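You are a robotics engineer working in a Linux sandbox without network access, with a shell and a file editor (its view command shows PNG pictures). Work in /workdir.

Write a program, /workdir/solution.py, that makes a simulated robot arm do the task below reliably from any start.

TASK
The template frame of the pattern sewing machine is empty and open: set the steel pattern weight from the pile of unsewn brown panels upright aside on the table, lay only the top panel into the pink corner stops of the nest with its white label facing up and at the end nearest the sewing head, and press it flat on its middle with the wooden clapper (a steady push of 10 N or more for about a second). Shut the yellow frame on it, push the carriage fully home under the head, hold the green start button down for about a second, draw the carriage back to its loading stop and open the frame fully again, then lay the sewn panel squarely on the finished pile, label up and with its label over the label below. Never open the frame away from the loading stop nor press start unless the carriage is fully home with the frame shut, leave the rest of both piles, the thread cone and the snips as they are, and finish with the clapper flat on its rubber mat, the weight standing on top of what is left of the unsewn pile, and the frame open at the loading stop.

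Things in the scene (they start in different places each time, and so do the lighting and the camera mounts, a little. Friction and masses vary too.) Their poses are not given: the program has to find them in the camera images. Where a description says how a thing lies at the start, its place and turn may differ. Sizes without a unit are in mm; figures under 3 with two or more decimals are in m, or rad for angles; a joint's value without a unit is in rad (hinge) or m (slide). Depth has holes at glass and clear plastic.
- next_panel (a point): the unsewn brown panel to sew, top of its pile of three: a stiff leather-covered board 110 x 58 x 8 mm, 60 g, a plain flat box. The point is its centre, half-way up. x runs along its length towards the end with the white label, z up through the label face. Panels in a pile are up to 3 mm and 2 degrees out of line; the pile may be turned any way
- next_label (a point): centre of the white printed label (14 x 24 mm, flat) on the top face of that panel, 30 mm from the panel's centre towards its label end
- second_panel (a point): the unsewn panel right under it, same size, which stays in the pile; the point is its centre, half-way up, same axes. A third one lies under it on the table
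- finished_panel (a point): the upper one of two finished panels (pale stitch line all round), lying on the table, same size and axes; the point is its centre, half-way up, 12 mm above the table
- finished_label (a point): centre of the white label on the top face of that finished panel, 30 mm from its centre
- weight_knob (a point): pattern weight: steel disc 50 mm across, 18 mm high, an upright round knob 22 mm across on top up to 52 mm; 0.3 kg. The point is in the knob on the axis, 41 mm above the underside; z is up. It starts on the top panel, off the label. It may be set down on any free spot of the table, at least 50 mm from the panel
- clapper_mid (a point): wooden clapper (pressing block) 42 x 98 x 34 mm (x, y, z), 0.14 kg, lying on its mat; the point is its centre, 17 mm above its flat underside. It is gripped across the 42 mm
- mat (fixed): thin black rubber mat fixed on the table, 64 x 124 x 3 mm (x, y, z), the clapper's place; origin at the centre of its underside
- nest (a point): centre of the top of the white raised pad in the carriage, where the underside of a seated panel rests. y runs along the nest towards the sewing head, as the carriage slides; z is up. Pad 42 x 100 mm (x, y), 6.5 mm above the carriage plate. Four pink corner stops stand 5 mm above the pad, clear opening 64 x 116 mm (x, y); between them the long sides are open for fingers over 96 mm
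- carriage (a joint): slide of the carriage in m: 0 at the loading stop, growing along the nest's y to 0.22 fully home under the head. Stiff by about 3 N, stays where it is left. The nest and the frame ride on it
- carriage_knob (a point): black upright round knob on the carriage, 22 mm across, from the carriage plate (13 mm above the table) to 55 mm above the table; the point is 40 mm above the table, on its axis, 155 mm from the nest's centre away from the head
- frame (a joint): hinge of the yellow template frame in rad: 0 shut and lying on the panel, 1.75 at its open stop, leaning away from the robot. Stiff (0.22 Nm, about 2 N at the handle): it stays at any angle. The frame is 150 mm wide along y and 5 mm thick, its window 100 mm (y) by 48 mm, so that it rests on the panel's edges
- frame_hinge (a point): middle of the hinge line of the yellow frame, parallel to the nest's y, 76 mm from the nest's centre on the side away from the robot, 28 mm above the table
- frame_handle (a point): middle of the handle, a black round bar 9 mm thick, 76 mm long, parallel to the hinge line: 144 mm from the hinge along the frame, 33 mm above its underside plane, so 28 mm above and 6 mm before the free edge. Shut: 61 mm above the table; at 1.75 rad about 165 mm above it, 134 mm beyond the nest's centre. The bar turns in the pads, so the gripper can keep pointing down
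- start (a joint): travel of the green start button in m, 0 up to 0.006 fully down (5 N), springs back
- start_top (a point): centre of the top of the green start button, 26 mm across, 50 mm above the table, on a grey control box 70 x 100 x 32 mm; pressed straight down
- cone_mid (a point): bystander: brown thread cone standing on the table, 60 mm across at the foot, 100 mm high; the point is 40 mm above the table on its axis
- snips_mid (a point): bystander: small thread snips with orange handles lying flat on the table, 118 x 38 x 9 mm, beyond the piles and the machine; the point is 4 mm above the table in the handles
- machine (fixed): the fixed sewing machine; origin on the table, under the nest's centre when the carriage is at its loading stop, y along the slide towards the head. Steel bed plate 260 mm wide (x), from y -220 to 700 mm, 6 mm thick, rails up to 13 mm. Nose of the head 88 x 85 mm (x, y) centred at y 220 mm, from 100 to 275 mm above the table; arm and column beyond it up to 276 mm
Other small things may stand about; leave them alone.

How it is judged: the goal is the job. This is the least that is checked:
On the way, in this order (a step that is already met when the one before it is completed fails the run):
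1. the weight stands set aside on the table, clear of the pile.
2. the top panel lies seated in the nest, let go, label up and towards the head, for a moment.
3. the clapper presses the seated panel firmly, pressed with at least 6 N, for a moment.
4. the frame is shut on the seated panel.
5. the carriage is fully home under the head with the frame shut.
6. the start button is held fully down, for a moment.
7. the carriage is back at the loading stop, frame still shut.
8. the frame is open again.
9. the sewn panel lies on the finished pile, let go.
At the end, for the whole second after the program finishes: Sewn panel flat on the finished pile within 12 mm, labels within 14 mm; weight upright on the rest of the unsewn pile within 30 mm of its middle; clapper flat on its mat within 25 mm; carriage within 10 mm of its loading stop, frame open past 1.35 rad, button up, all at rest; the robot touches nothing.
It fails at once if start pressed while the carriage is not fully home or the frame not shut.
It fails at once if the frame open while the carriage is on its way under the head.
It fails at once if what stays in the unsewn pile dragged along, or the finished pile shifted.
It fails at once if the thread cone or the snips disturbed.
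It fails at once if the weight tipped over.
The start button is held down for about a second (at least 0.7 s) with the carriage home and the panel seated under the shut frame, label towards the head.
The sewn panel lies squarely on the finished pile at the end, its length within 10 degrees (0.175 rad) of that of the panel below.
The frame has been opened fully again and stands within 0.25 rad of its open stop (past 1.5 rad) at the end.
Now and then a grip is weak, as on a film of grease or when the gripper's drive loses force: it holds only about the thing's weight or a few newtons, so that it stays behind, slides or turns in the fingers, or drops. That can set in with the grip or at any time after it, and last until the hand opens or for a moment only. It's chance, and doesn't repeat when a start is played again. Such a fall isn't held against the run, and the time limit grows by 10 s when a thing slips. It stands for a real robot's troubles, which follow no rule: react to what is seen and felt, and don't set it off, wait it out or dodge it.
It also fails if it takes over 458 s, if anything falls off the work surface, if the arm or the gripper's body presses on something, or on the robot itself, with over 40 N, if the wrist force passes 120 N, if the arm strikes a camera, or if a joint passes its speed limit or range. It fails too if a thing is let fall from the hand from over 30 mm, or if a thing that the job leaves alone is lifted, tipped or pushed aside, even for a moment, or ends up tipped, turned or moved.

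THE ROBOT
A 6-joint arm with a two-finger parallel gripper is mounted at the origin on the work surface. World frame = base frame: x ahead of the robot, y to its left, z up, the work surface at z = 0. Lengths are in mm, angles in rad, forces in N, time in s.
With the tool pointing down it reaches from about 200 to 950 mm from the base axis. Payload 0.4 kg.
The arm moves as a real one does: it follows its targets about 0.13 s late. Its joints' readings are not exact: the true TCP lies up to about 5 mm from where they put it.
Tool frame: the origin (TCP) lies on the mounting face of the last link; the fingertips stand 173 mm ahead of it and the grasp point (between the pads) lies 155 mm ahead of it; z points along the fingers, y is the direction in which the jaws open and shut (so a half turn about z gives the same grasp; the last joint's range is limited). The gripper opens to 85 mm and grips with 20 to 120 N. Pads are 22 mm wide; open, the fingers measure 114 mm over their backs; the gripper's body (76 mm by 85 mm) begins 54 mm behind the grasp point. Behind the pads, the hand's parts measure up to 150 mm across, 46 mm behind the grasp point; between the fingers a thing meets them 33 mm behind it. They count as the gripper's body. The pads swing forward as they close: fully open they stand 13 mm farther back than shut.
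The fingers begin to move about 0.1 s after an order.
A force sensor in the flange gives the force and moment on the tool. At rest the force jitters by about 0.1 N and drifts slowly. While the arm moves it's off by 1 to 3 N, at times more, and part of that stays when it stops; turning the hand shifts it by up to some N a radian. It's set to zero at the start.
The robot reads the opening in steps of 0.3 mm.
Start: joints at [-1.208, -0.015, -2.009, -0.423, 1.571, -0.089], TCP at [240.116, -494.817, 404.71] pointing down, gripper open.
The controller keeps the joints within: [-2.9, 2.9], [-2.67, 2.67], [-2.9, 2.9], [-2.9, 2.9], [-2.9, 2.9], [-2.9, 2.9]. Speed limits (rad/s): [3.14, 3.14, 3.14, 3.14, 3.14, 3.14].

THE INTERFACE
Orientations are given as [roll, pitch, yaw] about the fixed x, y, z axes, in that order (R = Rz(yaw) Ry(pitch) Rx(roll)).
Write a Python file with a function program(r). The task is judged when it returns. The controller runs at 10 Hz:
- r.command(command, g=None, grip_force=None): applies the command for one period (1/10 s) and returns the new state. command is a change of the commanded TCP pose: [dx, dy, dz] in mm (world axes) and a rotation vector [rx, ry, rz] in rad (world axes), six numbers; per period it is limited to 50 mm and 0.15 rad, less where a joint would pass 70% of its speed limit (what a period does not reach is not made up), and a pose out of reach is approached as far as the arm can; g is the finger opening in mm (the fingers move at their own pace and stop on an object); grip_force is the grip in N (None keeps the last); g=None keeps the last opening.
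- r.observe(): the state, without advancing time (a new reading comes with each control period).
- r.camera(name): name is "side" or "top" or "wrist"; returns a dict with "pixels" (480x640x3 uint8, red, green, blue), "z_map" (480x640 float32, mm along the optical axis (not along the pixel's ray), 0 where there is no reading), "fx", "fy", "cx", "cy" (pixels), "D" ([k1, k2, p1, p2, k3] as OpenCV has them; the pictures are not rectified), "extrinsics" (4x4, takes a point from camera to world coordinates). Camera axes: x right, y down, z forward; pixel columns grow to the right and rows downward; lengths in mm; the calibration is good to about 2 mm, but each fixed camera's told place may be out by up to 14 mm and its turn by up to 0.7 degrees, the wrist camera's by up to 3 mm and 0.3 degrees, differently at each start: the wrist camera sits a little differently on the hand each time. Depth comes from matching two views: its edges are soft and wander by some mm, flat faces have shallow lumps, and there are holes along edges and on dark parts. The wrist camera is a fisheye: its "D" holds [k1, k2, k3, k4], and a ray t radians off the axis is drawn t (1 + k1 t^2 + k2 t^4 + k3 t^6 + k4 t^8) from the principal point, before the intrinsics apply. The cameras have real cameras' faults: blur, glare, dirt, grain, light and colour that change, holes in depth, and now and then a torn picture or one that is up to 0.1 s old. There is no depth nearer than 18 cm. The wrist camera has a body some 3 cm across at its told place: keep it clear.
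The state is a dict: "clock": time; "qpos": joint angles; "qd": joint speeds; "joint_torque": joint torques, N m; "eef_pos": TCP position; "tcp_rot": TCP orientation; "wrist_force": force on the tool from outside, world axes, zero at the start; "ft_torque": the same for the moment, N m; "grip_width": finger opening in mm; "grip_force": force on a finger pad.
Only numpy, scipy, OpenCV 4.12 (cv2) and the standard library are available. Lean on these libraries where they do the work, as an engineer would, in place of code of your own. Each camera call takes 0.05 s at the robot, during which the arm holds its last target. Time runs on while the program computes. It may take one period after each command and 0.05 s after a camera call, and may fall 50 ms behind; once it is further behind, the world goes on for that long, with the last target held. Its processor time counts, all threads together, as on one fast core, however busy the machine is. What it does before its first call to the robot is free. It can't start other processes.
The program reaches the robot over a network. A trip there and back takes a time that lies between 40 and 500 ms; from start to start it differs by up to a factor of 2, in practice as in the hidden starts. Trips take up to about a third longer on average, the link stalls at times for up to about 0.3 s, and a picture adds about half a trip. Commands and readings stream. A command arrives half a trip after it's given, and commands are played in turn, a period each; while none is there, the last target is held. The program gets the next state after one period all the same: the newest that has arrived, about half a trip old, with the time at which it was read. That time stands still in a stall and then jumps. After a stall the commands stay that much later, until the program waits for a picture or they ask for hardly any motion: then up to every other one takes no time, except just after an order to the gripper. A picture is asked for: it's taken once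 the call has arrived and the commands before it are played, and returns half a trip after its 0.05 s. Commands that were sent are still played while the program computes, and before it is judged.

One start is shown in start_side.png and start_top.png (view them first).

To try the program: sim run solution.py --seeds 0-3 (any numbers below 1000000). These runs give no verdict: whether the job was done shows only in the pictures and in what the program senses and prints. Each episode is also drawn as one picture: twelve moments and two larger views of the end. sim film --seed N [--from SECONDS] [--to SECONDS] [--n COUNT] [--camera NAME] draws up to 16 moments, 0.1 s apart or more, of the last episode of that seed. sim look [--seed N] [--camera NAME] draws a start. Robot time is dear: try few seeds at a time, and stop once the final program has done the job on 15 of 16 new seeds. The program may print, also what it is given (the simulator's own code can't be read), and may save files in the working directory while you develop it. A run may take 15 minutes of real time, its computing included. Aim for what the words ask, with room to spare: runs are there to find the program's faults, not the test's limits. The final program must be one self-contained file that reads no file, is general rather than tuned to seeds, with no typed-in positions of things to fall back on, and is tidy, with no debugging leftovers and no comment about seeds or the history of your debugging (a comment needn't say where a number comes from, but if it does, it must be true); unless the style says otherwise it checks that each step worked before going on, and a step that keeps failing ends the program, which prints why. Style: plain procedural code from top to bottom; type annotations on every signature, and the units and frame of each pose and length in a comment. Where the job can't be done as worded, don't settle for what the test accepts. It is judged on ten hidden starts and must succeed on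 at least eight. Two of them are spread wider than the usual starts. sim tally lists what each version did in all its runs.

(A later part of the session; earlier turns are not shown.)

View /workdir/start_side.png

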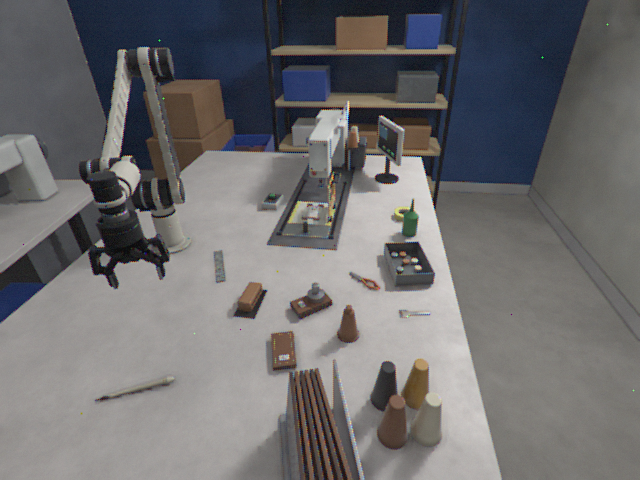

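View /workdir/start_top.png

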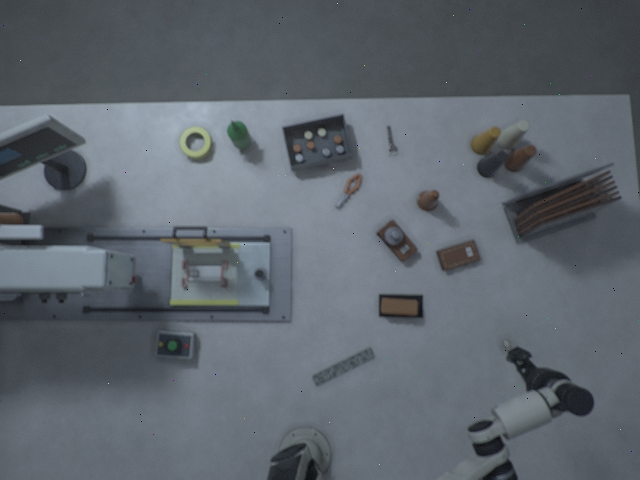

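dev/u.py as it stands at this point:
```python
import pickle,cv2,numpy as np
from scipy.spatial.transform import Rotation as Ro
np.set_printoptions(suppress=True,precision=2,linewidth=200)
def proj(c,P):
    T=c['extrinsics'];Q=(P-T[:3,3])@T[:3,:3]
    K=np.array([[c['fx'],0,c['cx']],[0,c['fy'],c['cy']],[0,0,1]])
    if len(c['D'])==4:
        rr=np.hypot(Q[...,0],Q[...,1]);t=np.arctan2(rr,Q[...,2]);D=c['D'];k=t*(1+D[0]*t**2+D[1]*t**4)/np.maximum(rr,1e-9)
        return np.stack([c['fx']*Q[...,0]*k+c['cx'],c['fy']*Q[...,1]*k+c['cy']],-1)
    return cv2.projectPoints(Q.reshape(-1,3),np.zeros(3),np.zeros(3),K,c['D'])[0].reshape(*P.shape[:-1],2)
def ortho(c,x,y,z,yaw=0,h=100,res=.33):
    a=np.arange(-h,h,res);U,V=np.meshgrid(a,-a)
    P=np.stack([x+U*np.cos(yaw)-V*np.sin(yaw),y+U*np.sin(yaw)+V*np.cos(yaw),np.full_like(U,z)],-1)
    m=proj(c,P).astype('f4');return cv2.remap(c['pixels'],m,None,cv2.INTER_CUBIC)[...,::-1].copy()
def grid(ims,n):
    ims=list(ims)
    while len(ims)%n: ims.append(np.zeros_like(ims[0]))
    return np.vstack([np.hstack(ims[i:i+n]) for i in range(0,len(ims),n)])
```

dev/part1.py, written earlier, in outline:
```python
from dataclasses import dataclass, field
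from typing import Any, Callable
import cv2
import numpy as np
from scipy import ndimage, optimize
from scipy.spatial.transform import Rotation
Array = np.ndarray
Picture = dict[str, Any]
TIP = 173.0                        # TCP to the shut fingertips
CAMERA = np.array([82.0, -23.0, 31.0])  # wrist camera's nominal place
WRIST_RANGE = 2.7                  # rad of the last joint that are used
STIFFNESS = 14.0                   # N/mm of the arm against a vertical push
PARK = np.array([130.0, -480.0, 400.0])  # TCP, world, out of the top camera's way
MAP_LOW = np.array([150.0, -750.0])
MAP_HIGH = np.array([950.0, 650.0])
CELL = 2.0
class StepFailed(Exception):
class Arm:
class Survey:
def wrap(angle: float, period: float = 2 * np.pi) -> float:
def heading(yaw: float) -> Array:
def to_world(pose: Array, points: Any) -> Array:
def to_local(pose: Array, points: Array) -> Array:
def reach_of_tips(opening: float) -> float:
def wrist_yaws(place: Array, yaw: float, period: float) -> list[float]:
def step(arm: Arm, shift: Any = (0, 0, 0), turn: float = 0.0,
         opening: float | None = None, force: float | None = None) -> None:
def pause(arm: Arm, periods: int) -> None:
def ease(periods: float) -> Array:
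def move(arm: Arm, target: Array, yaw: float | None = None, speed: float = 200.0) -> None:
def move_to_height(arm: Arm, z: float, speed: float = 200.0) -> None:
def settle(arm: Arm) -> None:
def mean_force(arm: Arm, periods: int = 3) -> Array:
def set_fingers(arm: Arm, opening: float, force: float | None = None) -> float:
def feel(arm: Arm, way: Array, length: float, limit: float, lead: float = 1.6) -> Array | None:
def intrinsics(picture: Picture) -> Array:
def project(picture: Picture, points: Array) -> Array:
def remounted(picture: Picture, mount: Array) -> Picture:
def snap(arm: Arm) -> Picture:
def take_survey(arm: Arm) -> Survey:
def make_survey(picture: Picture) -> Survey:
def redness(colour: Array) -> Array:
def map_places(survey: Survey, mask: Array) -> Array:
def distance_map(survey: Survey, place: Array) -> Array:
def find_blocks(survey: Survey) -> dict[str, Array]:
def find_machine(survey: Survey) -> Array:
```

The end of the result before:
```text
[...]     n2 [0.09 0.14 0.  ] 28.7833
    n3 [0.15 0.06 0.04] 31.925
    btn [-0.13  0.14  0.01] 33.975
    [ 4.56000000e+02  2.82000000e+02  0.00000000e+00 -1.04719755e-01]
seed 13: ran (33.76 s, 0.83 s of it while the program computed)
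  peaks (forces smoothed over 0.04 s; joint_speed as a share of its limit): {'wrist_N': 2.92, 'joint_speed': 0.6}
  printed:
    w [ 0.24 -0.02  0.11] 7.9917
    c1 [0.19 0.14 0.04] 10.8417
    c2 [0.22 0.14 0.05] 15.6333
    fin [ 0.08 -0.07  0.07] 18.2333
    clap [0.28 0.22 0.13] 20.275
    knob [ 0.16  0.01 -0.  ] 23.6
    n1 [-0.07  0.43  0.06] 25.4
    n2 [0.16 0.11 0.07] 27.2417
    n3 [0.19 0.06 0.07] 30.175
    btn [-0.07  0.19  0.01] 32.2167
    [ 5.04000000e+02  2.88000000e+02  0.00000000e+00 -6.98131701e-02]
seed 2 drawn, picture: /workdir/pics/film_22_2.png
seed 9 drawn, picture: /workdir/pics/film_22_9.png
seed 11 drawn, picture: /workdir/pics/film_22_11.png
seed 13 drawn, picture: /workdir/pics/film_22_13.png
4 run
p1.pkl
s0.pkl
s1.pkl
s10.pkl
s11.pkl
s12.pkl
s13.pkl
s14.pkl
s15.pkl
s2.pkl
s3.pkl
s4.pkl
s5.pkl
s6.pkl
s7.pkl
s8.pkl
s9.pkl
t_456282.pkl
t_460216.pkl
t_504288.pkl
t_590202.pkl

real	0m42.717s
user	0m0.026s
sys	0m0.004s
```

```bash
cd /workdir; cat > dev/v8.py <<'E'
from u import *
import glob
from part1 import to_world
A=[];B=[]
for f in sorted(glob.glob('dev/data/t_*')):
    P=pickle.load(open(f,'rb'));b,m,g=P['b']
    o=lambda k,p,z,h=75,res=.45:ortho(P[k],p[0],p[1],z,p[3],h,res)
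    A+=[o('w',b['weight'],42),o('c1',b['unsewn'],24),o('c2',b['unsewn'],24),o('fin',b['finished'],16),o('clap',b['clapper'],37),o('btn',g,50)]
    c=np.r_[to_world(m,[0,-40,0]),m[3]]
    B+=[o(k,c,20,170,.7) for k in('knob','n1','n2','n3')]
cv2.imwrite('dev/a.png',grid(A,6));cv2.imwrite('dev/b.png',grid(B,4))
E
python3 dev/v8.py
```

View /workdir/dev/a.png

View /workdir/dev/b.png

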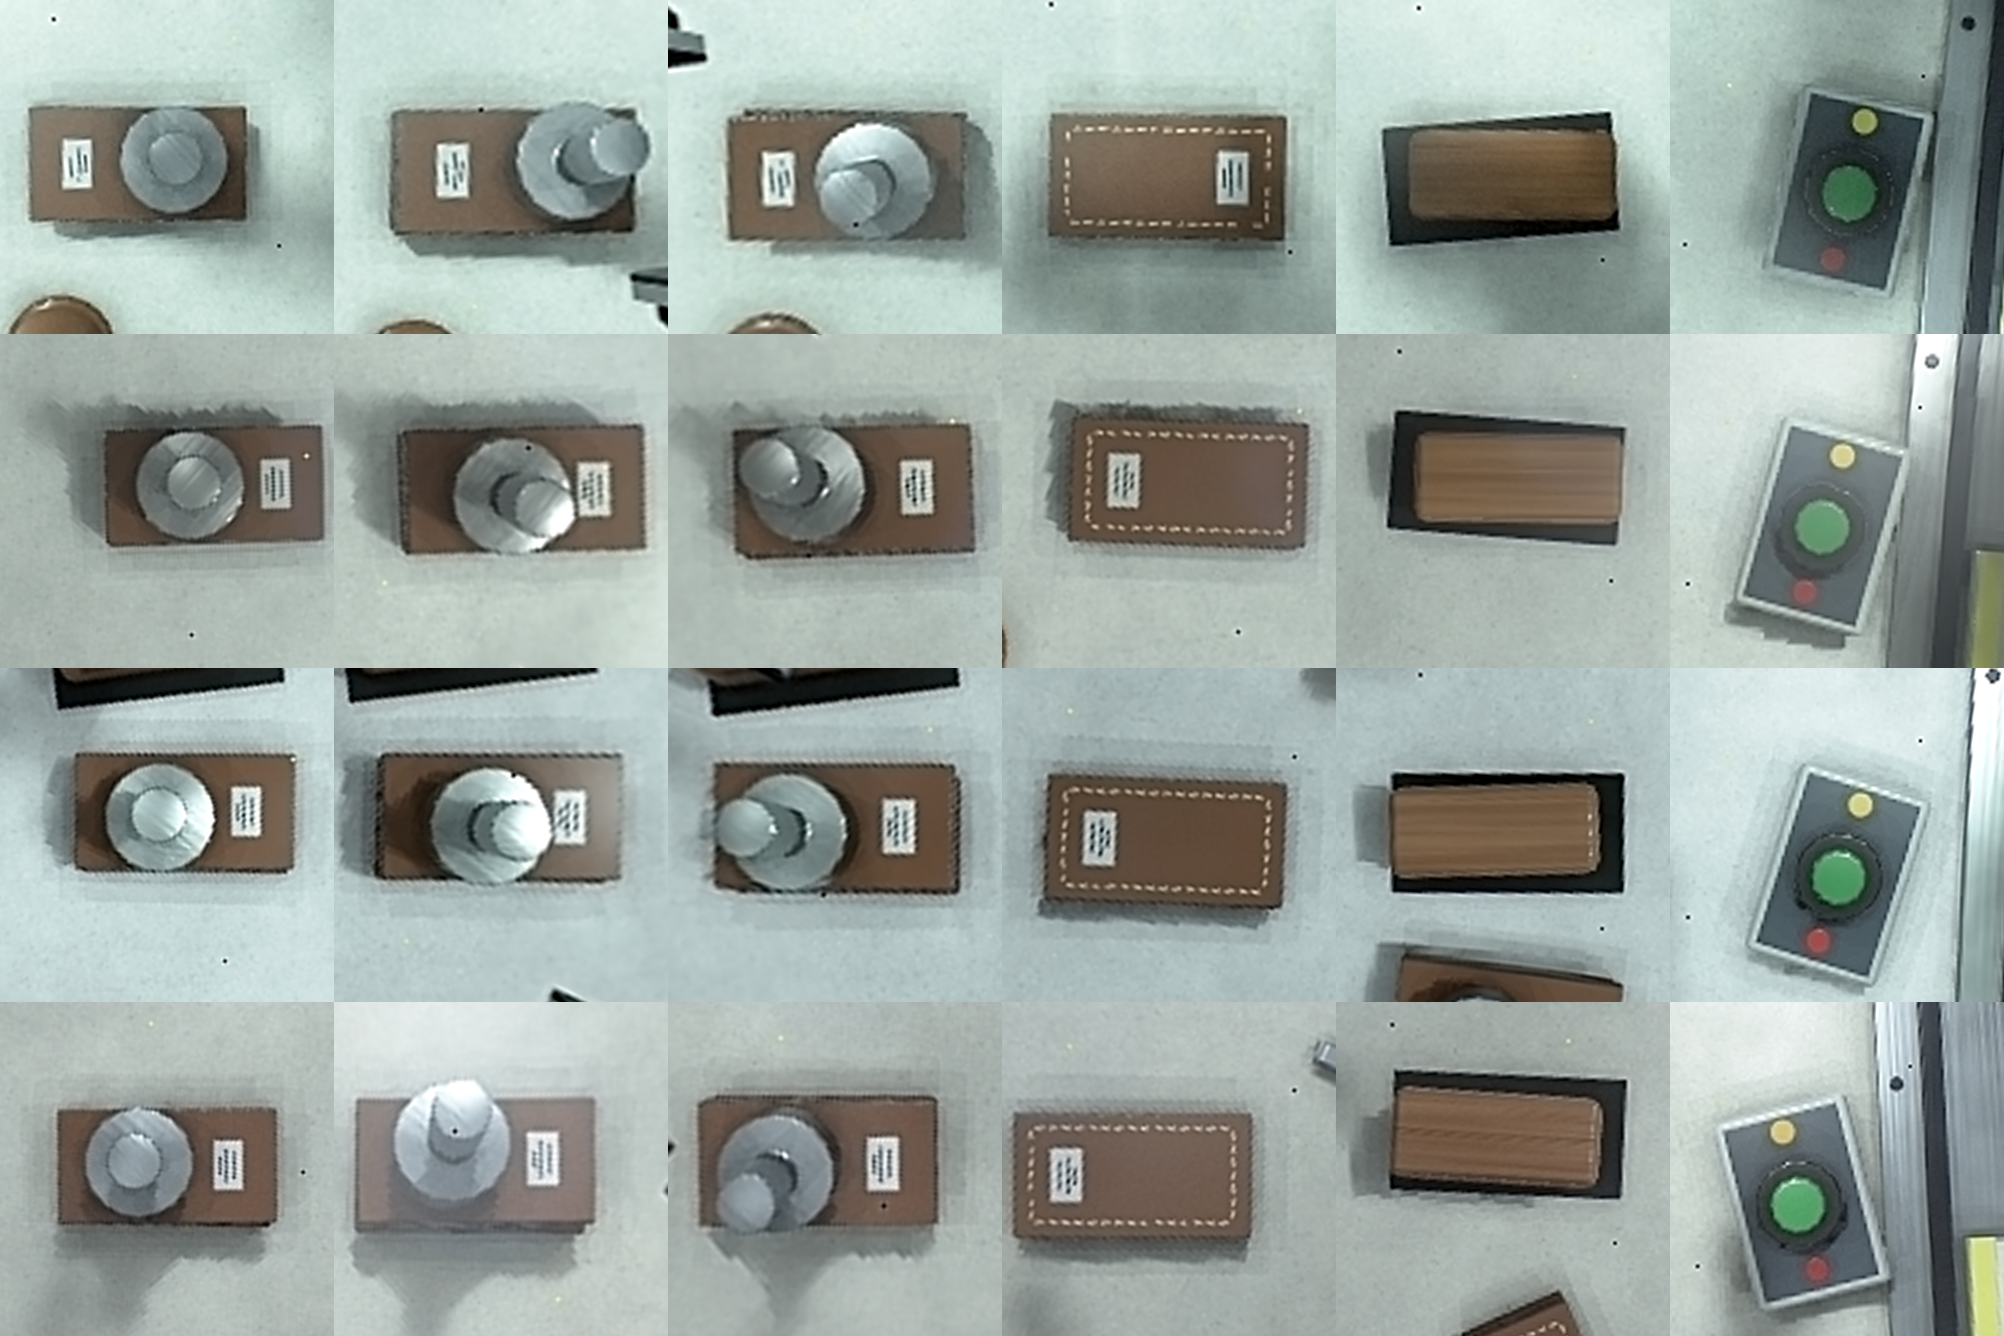

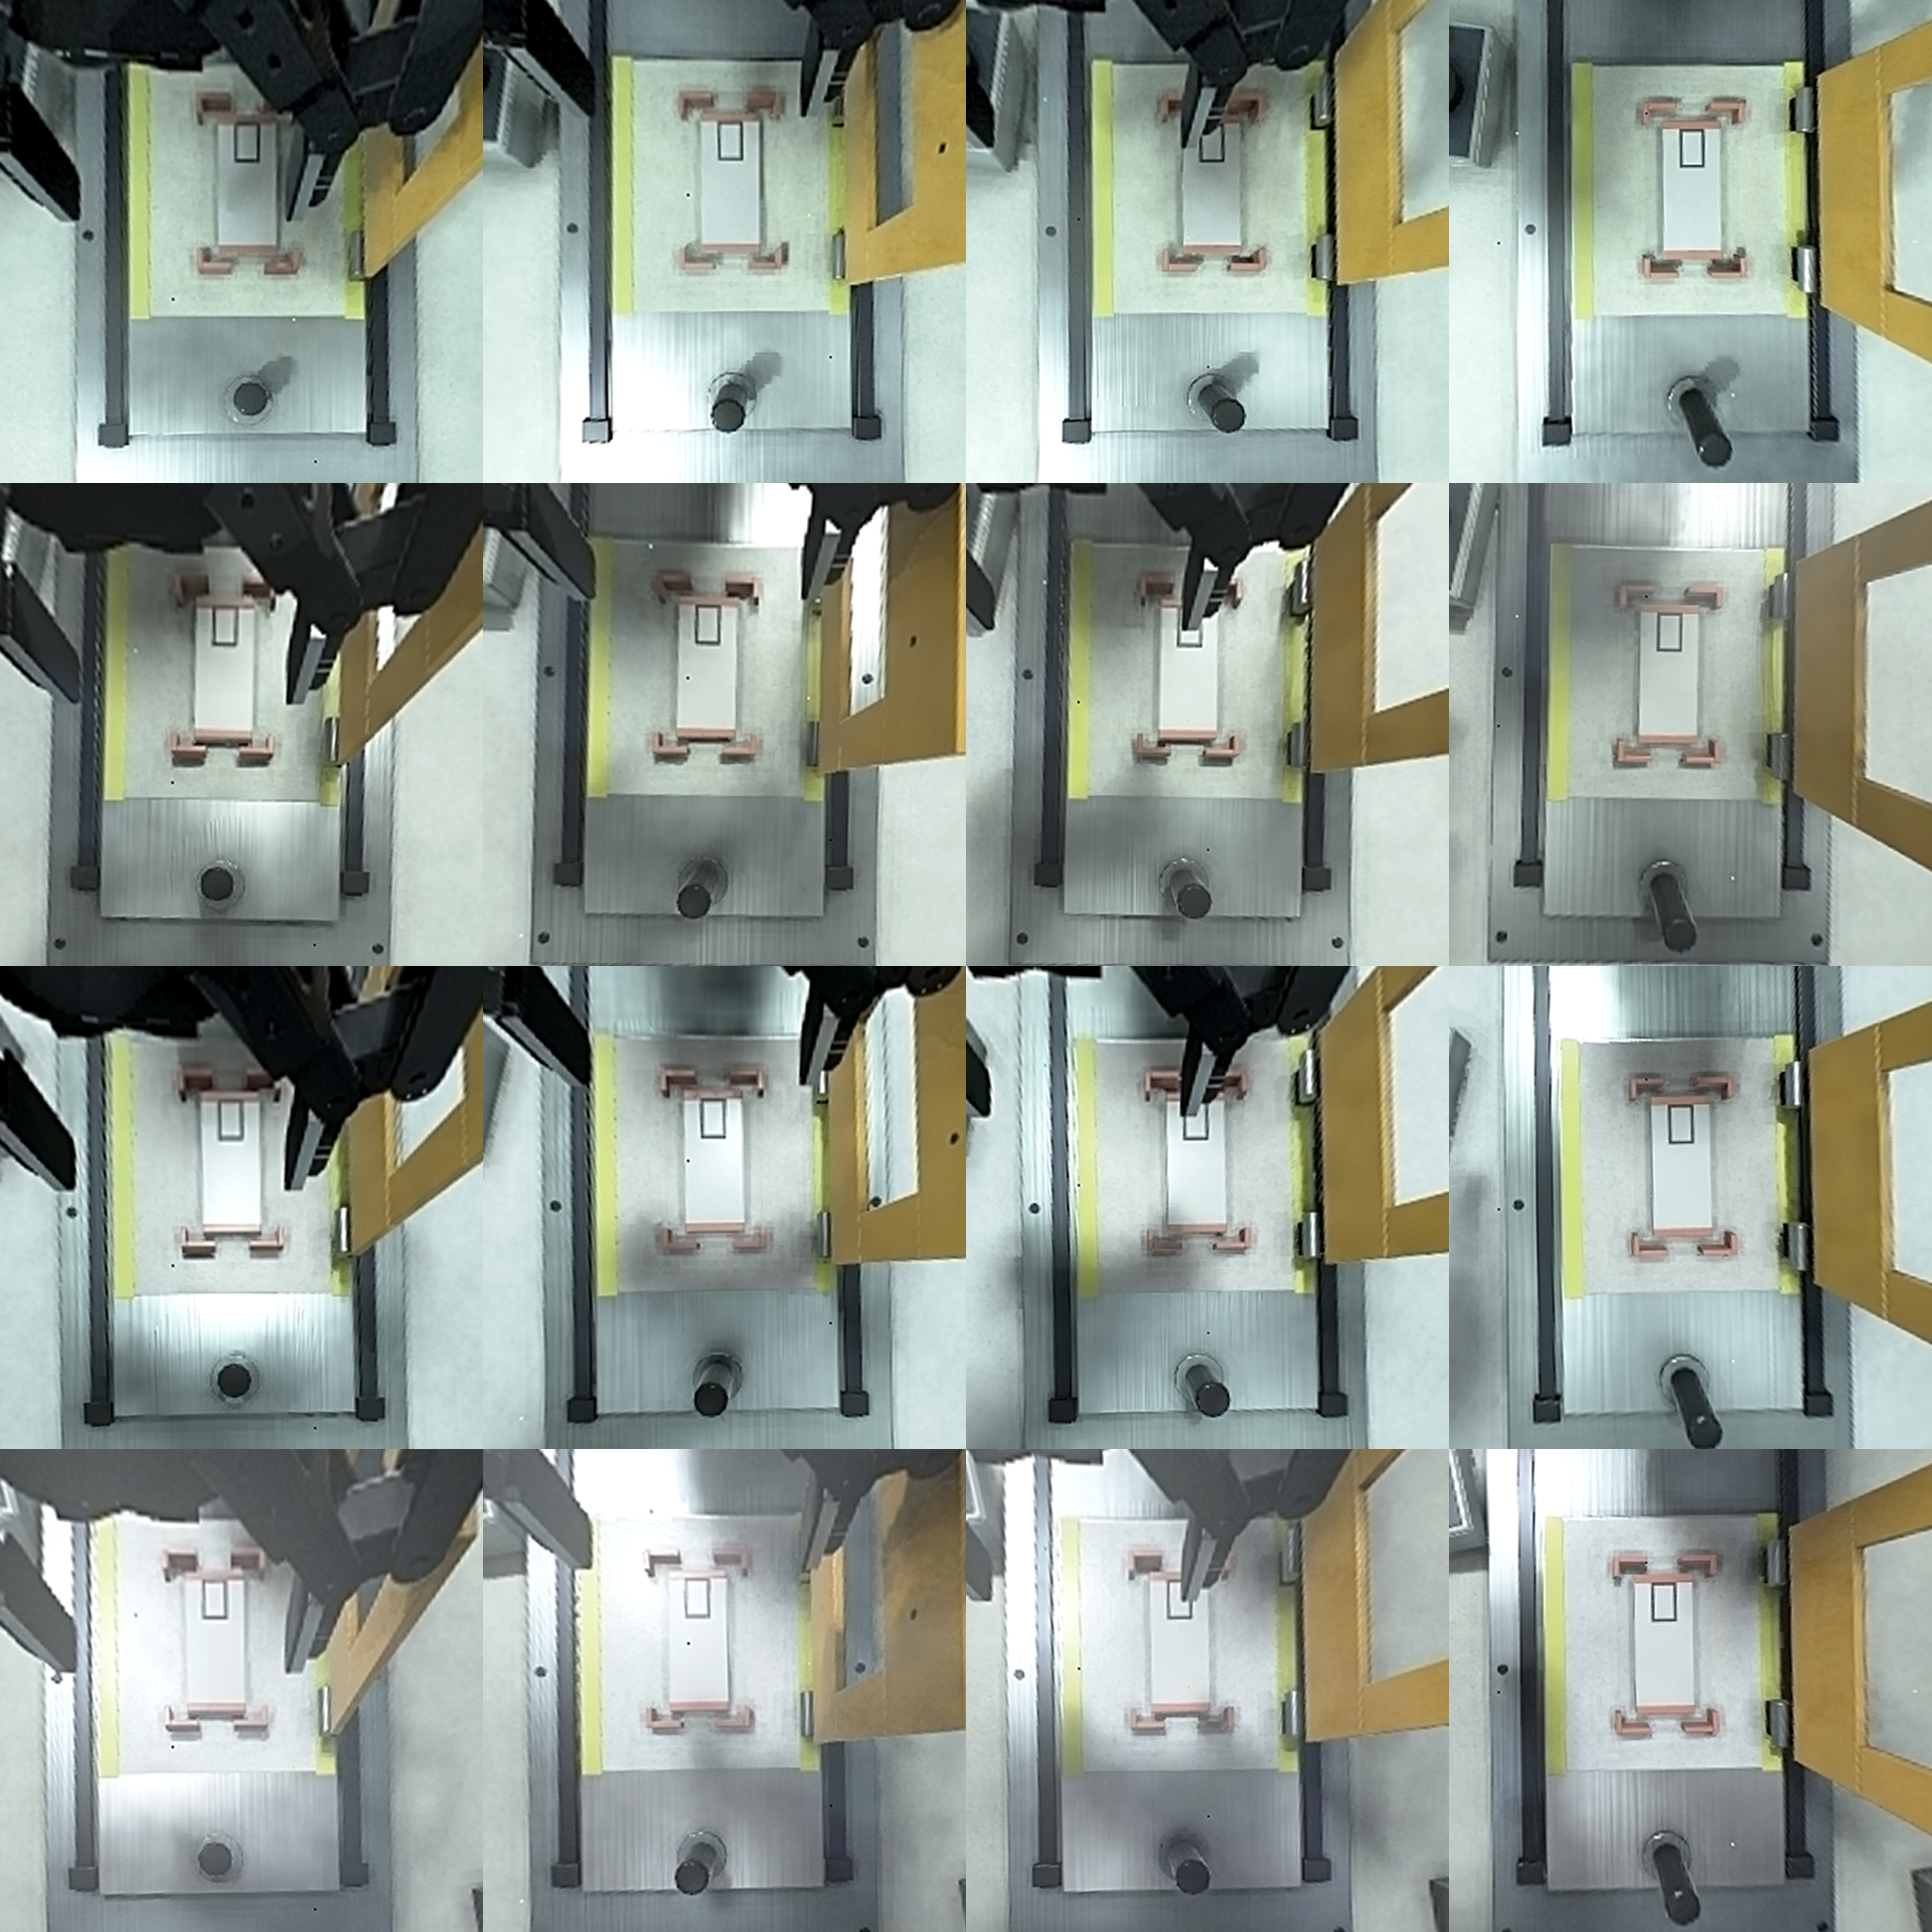

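```bash
cd /workdir; cat > dev/part2.py <<'E'


# ------------------------------------------- fine finding, with the wrist camera
#
# A model is an array with one row per edge sample: its place (3 values, mm, the
# thing's frame), its outward normal (3) and the RGB weights (3) of a cue that is
# higher inside the edge than outside.  Weights of zero stand for any contrast.

ANY = (0.0, 0.0, 0.0)
DARK = (-0.33, -0.33, -0.33)
WHITE = (0.0, 0.3, 0.7)
BROWN = (0.6, -0.2, -1.0)
WOOD = (1.5, 0.0, -1.5)
PINK = (1.5, -1.2, -0.6)
YELLOW = (0.5, 0.5, -1.0)
GREEN = (-1.0, 1.5, -0.5)


def edge(start: Any, end: Any, normal: Any, cue: Any, spacing: float = 3.0) -> Array:
    """Model of a straight edge between two places (mm)."""
    count = max(2, int(np.linalg.norm(np.subtract(end, start)) / spacing))
    places = np.linspace(start, end, count + 2)[1:-1]
    return np.hstack([places, np.tile([*normal, *cue], (count, 1))])


def rectangle(centre: Any, size: Any, cue: Any, spacing: float = 3.0) -> Array:
    """Model of a level rectangle: centre (x, y, z) and size (x, y) in mm."""
    x, y = np.array([size[0] / 2, 0, 0]), np.array([0, size[1] / 2, 0])
    return np.vstack([edge(centre + out - along, centre + out + along, out / np.linalg.norm(out), cue, spacing)
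                      for out, along in ((x, y), (-x, y), (y, x), (-y, x))])


def circle(centre: Any, radius: float, cue: Any, count: int = 40) -> Array:
    """Model of a level circle (mm)."""
    normals = np.array([heading(angle) for angle in np.arange(count) * 2 * np.pi / count])
    return np.hstack([centre + radius * normals, normals, np.tile(cue, (count, 1))])


def contrasts(picture: Picture, model: Array, turns: Array, origins: Array, gap: float) -> Array:
    """Contrast across each edge sample, for each placement of a model.

    Placements are rotation matrices and origins (mm, world); the picture is read
    `gap` mm to either side of the edge.
    """
    camera = picture["extrinsics"]
    pixels = picture["pixels"].astype(np.float32)
    pixels = cv2.GaussianBlur(pixels, (0, 0), 0.45 * gap) / np.median(pixels[60:260:4, 180:460:4])
    sides = np.vstack([model[:, :3] - gap * model[:, 3:6], model[:, :3] + gap * model[:, 3:6]])
    local = sides @ (turns.transpose(0, 2, 1) @ camera[:3, :3]) + ((origins - camera[:3, 3]) @ camera[:3, :3])[:, None]
    rays = (local[..., :2] / np.maximum(local[..., 2:], 1.0)).astype(np.float32)
    places = cv2.fisheye.distortPoints(rays.reshape(-1, 1, 2), intrinsics(picture), np.asarray(picture["D"]))
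    seen = cv2.remap(pixels, places.reshape(rays.shape), None, cv2.INTER_LINEAR, borderMode=cv2.BORDER_REPLICATE)
    change = seen[:, :len(model)] - seen[:, len(model):]
    cued = np.einsum("pnc,nc->pn", change, model[:, 6:].astype(np.float32))
    return np.where(model[:, 6:].any(axis=1), cued, np.abs(change).mean(axis=2))


def best_placement(picture: Picture, model: Array, turns: Array, origins: Array, gap: float) -> tuple[int, float]:
    """Index of the placement that fits best, and the share of its edges that show."""
    seen = contrasts(picture, model, turns, origins, gap)
    best = int(np.arcsinh(seen / 0.06).sum(axis=1).argmax())
    return best, float(np.mean(seen[best] > 0.03))


def fit(picture: Picture, model: Array, guess: Array, reach: float, turn: float) -> tuple[Array, float]:
    """Pose (world) of a level thing within `reach` mm and `turn` rad of a guess, and the share that shows."""
    pose = guess
    for pace, gap in ((2.0, 2.5), (0.6, 1.5), (0.2, 1.2)):
        angle = pace / np.hypot(model[:, 0], model[:, 1]).max()
        shifts = pace * np.arange(-int(reach / pace), int(reach / pace) + 1)
        yaws = angle * np.arange(-int(turn / angle), int(turn / angle) + 1)
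        poses = pose + np.stack(np.meshgrid(shifts, shifts, [0.0], yaws), axis=-1).reshape(-1, 4)
        turns = Rotation.from_euler("z", poses[:, 3]).as_matrix()
        best, shown = best_placement(picture, model[::2 if pace > 1 else 1], turns, poses[:, :3], gap)
        pose, reach, turn = poses[best], 1.3 * pace, min(turn, 1.3 * angle)
    return pose, shown


# Origins: middle of the top face (panel, clapper, button), of the underside (weight).
# A panel's x runs towards its label, the clapper's along its length.
OUTLINE = rectangle((0, 0, 0), (110, 58), BROWN)
LABEL = rectangle((30, 0, 0), (14, 24), WHITE, 1.0)
PANEL = np.vstack([OUTLINE, LABEL])
WEIGHT = np.vstack([circle((0, 0, 18), 24.5, ANY, 80), circle((0, 0, 52), 11, ANY, 30)])
CLAPPER = rectangle((0, 0, 0), (98, 42), WOOD)
BUTTON = circle((0, 0, 0), 13, GREEN)
E
cat > dev/v9.py <<'E'
from u import *
import glob,time
exec(open('dev/part1.py').read()+open('dev/part2.py').read())
M=np.vstack([rectangle((sx*100,0,13),(12,300),DARK,6) for sx in(-1,1)]+[circle((0,-155,55),11,DARK)]+[rectangle((sx*24,sy*61,24.5),(24,6),PINK,2) for sx in(-1,1) for sy in(-1,1)])
acc={z:[] for z in(13,19.5,24.5)}
for f in sorted(glob.glob('dev/data/t_*')):
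    P=pickle.load(open(f,'rb'));b,m,g=P['b'];print(f)
    for k,n in(('w','unsewn'),('c1','unsewn'),('c2','unsewn'),('fin','finished')):
        t=time.process_time();print(k,[(p.round(2),round(s,2)) for p,s in (fit(P[k],PANEL,b[n]+[0,0,0,a],22,.15) for a in(0,np.pi))],round(time.process_time()-t,2))
    for k in('w','c1','c2'):print('w',fit(P[k],WEIGHT,b['weight'],22,0))
    print('clap',fit(P['clap'],CLAPPER,b['clapper'],22,.15),'btn',fit(P['btn'],BUTTON,g,22,0))
    for k in('n1','n3','knob'):
        p,s=fit(P[k],M,m,22,.06);print(k,p,np.degrees(p[3]),s)
        if k=='n1':
            c=to_world(p,[0,-45,0])
            for z in acc: acc[z].append(ortho(P[k],c[0],c[1],z,p[3],150,.25).astype(float))
for z in acc:
    A=np.mean(acc[z],0).astype('u1');np.save('dev/data/avg%d.npy'%z,A)
A=np.load('dev/data/avg19.npy').copy()
for v in range(-140,141,10):
    cv2.line(A,(600+4*v,0),(600+4*v,12),(0,0,255));cv2.line(A,(0,600+4*v),(12,600+4*v),(0,0,255))
cv2.imwrite('dev/a.png',A)
E
python3 dev/v9.py
```

View /workdir/dev/a.png

```text
dev/data/t_456282.pkl
w [(array([ 601.33, -285.93,   24.  ,    0.99]), 0.66), (array([ 598.53, -289.13,   24.  ,    4.15]), 0.99)] 0.22
c1 [(array([ 591.33, -305.13,   24.  ,    1.05]), 0.56), (array([ 601.53, -286.73,   24.  ,    4.16]), 0.91)] 0.2
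c2 [(array([ 602.13, -290.13,   24.  ,    1.  ]), 0.8), (array([ 601.93, -290.93,   24.  ,    4.16]), 0.98)] 0.21
fin [(array([ 520.82, -481.11,   16.  ,    1.51]), 1.0), (array([ 520.62, -481.31,   16.  ,    4.65]), 0.59)] 0.21
w (array([ 605.38, -273.69,   24.  ,    1.01]), 0.9272727272727272)
w (array([ 608.38, -272.09,   24.  ,    1.01]), 0.9181818181818182)
w (array([ 610.98, -275.69,   24.  ,    1.01]), 0.9545454545454546)
clap (array([ 409.18, -293.55,   37.  ,    1.65]), 0.9565217391304348) btn (array([287.6, 364.4,  50. ,   0. ]), 1.0)
n1 [464.   286.6    0.    -0.11] -6.063172531381467 0.5271739130434783
n3 [460.4  281.2    0.    -0.11] -6.315862656907336 0.5027173913043478
knob [463.8  284.8    0.    -0.12] -6.694897845196135 0.3858695652173913
dev/data/t_460216.pkl
w [(array([ 411.97, -484.36,   24.  ,    1.82]), 0.99), (array([ 411.97, -484.76,   24.  ,    4.96]), 0.78)] 0.19
c1 [(array([ 414.57, -481.56,   24.  ,    1.81]), 0.96), (array([ 413.37, -476.96,   24.  ,    4.97]), 0.62)] 0.2
c2 [(array([ 415.77, -486.16,   24.  ,    1.82]), 0.96), (array([ 413.37, -486.36,   24.  ,    4.89]), 0.66)] 0.19
fin [(array([ 573.19, -289.33,   16.  ,    1.95]), 0.59), (array([ 572.79, -287.93,   16.  ,    5.1 ]), 0.99)] 0.2
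w (array([ 415.1 , -496.55,   24.  ,    1.79]), 0.9636363636363636)
w (array([ 418.1 , -494.35,   24.  ,    1.79]), 0.990909090909091)
w (array([ 418.7 , -498.35,   24.  ,    1.79]), 0.9181818181818182)
clap (array([ 386.58, -175.59,   37.  ,    1.53]), 1.0) btn (array([283.4, 328.2,  50. ,   0. ]), 1.0)
n1 [445.   215.     0.    -0.09] -5.137105564866403 0.4266304347826087
n3 [446.8  211.     0.    -0.09] -5.137105564866403 0.5081521739130435
knob [451.8 213.2   0.   -0.1] -5.705658347299604 0.49184782608695654
dev/data/t_504288.pkl
w [(array([ 556.28, -162.29,   24.  ,    1.55]), 1.0), (array([ 556.28, -162.09,   24.  ,    4.68]), 0.77)] 0.18
c1 [(array([ 555.68, -158.49,   24.  ,    1.55]), 0.9), (array([ 555.68, -153.29,   24.  ,    4.68]), 0.67)] 0.18
c2 [(array([ 560.28, -160.29,   24.  ,    1.55]), 0.98), (array([ 560.48, -164.49,   24.  ,    4.68]), 0.85)] 0.18
fin [(array([ 409.63, -342.04,   16.  ,    0.31]), 0.59), (array([ 410.03, -341.84,   16.  ,    3.45]), 1.0)] 0.18
w (array([ 558.78, -174.12,   24.  ,    1.55]), 0.9454545454545454)
w (array([ 559.18, -171.32,   24.  ,    1.55]), 0.990909090909091)
w (array([ 563.38, -172.52,   24.  ,    1.55]), 0.9818181818181818)
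clap (array([ 461.91, -176.69,   37.  ,    1.7 ]), 1.0) btn (array([301. , 345.2,  50. ,   0. ]), 1.0)
n1 [499.   283.     0.    -0.07] -3.747309874474133 0.625
n3 [498.4  280.2    0.    -0.06] -3.368274686185332 0.6032608695652174
knob [498.4  277.2    0.    -0.06] -3.305102154803865 0.5081521739130435
dev/data/t_590202.pkl
w [(array([ 510.28, -477.29,   24.  ,    0.43]), 0.98), (array([ 509.28, -478.09,   24.  ,    3.56]), 0.76)] 0.2
c1 [(array([ 510.28, -475.89,   24.  ,    0.45]), 0.79), (array([ 511.48, -476.89,   24.  ,    3.55]), 0.7)] 0.19
c2 [(array([ 512.88, -474.49,   24.  ,    0.42]), 0.94), (array([ 512.28, -474.29,   24.  ,    3.57]), 0.63)] 0.19
fin [(array([ 623.89, -183.4 ,   16.  ,    0.34]), 0.59), (array([ 624.09, -183.  ,   16.  ,    3.47]), 1.0)] 0.19
w (array([ 497.85, -481.33,   24.  ,    0.42]), 0.9636363636363636)
w (array([ 497.85, -478.73,   24.  ,    0.42]), 0.9181818181818182)
w (array([ 501.25, -479.33,   24.  ,    0.42]), 0.9454545454545454)
clap (array([ 480.43, -202.45,   37.  ,    1.43]), 1.0) btn (array([392.4, 303.8,  50. ,   0. ]), 1.0)
n1 [574.2  199.     0.     0.04] 2.1895175941444007 0.5
n3 [574.   196.4    0.     0.05] 2.631725313814668 0.532608695652174
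knob [574.4  194.4    0.     0.05] 2.631725313814668 0.5163043478260869
```

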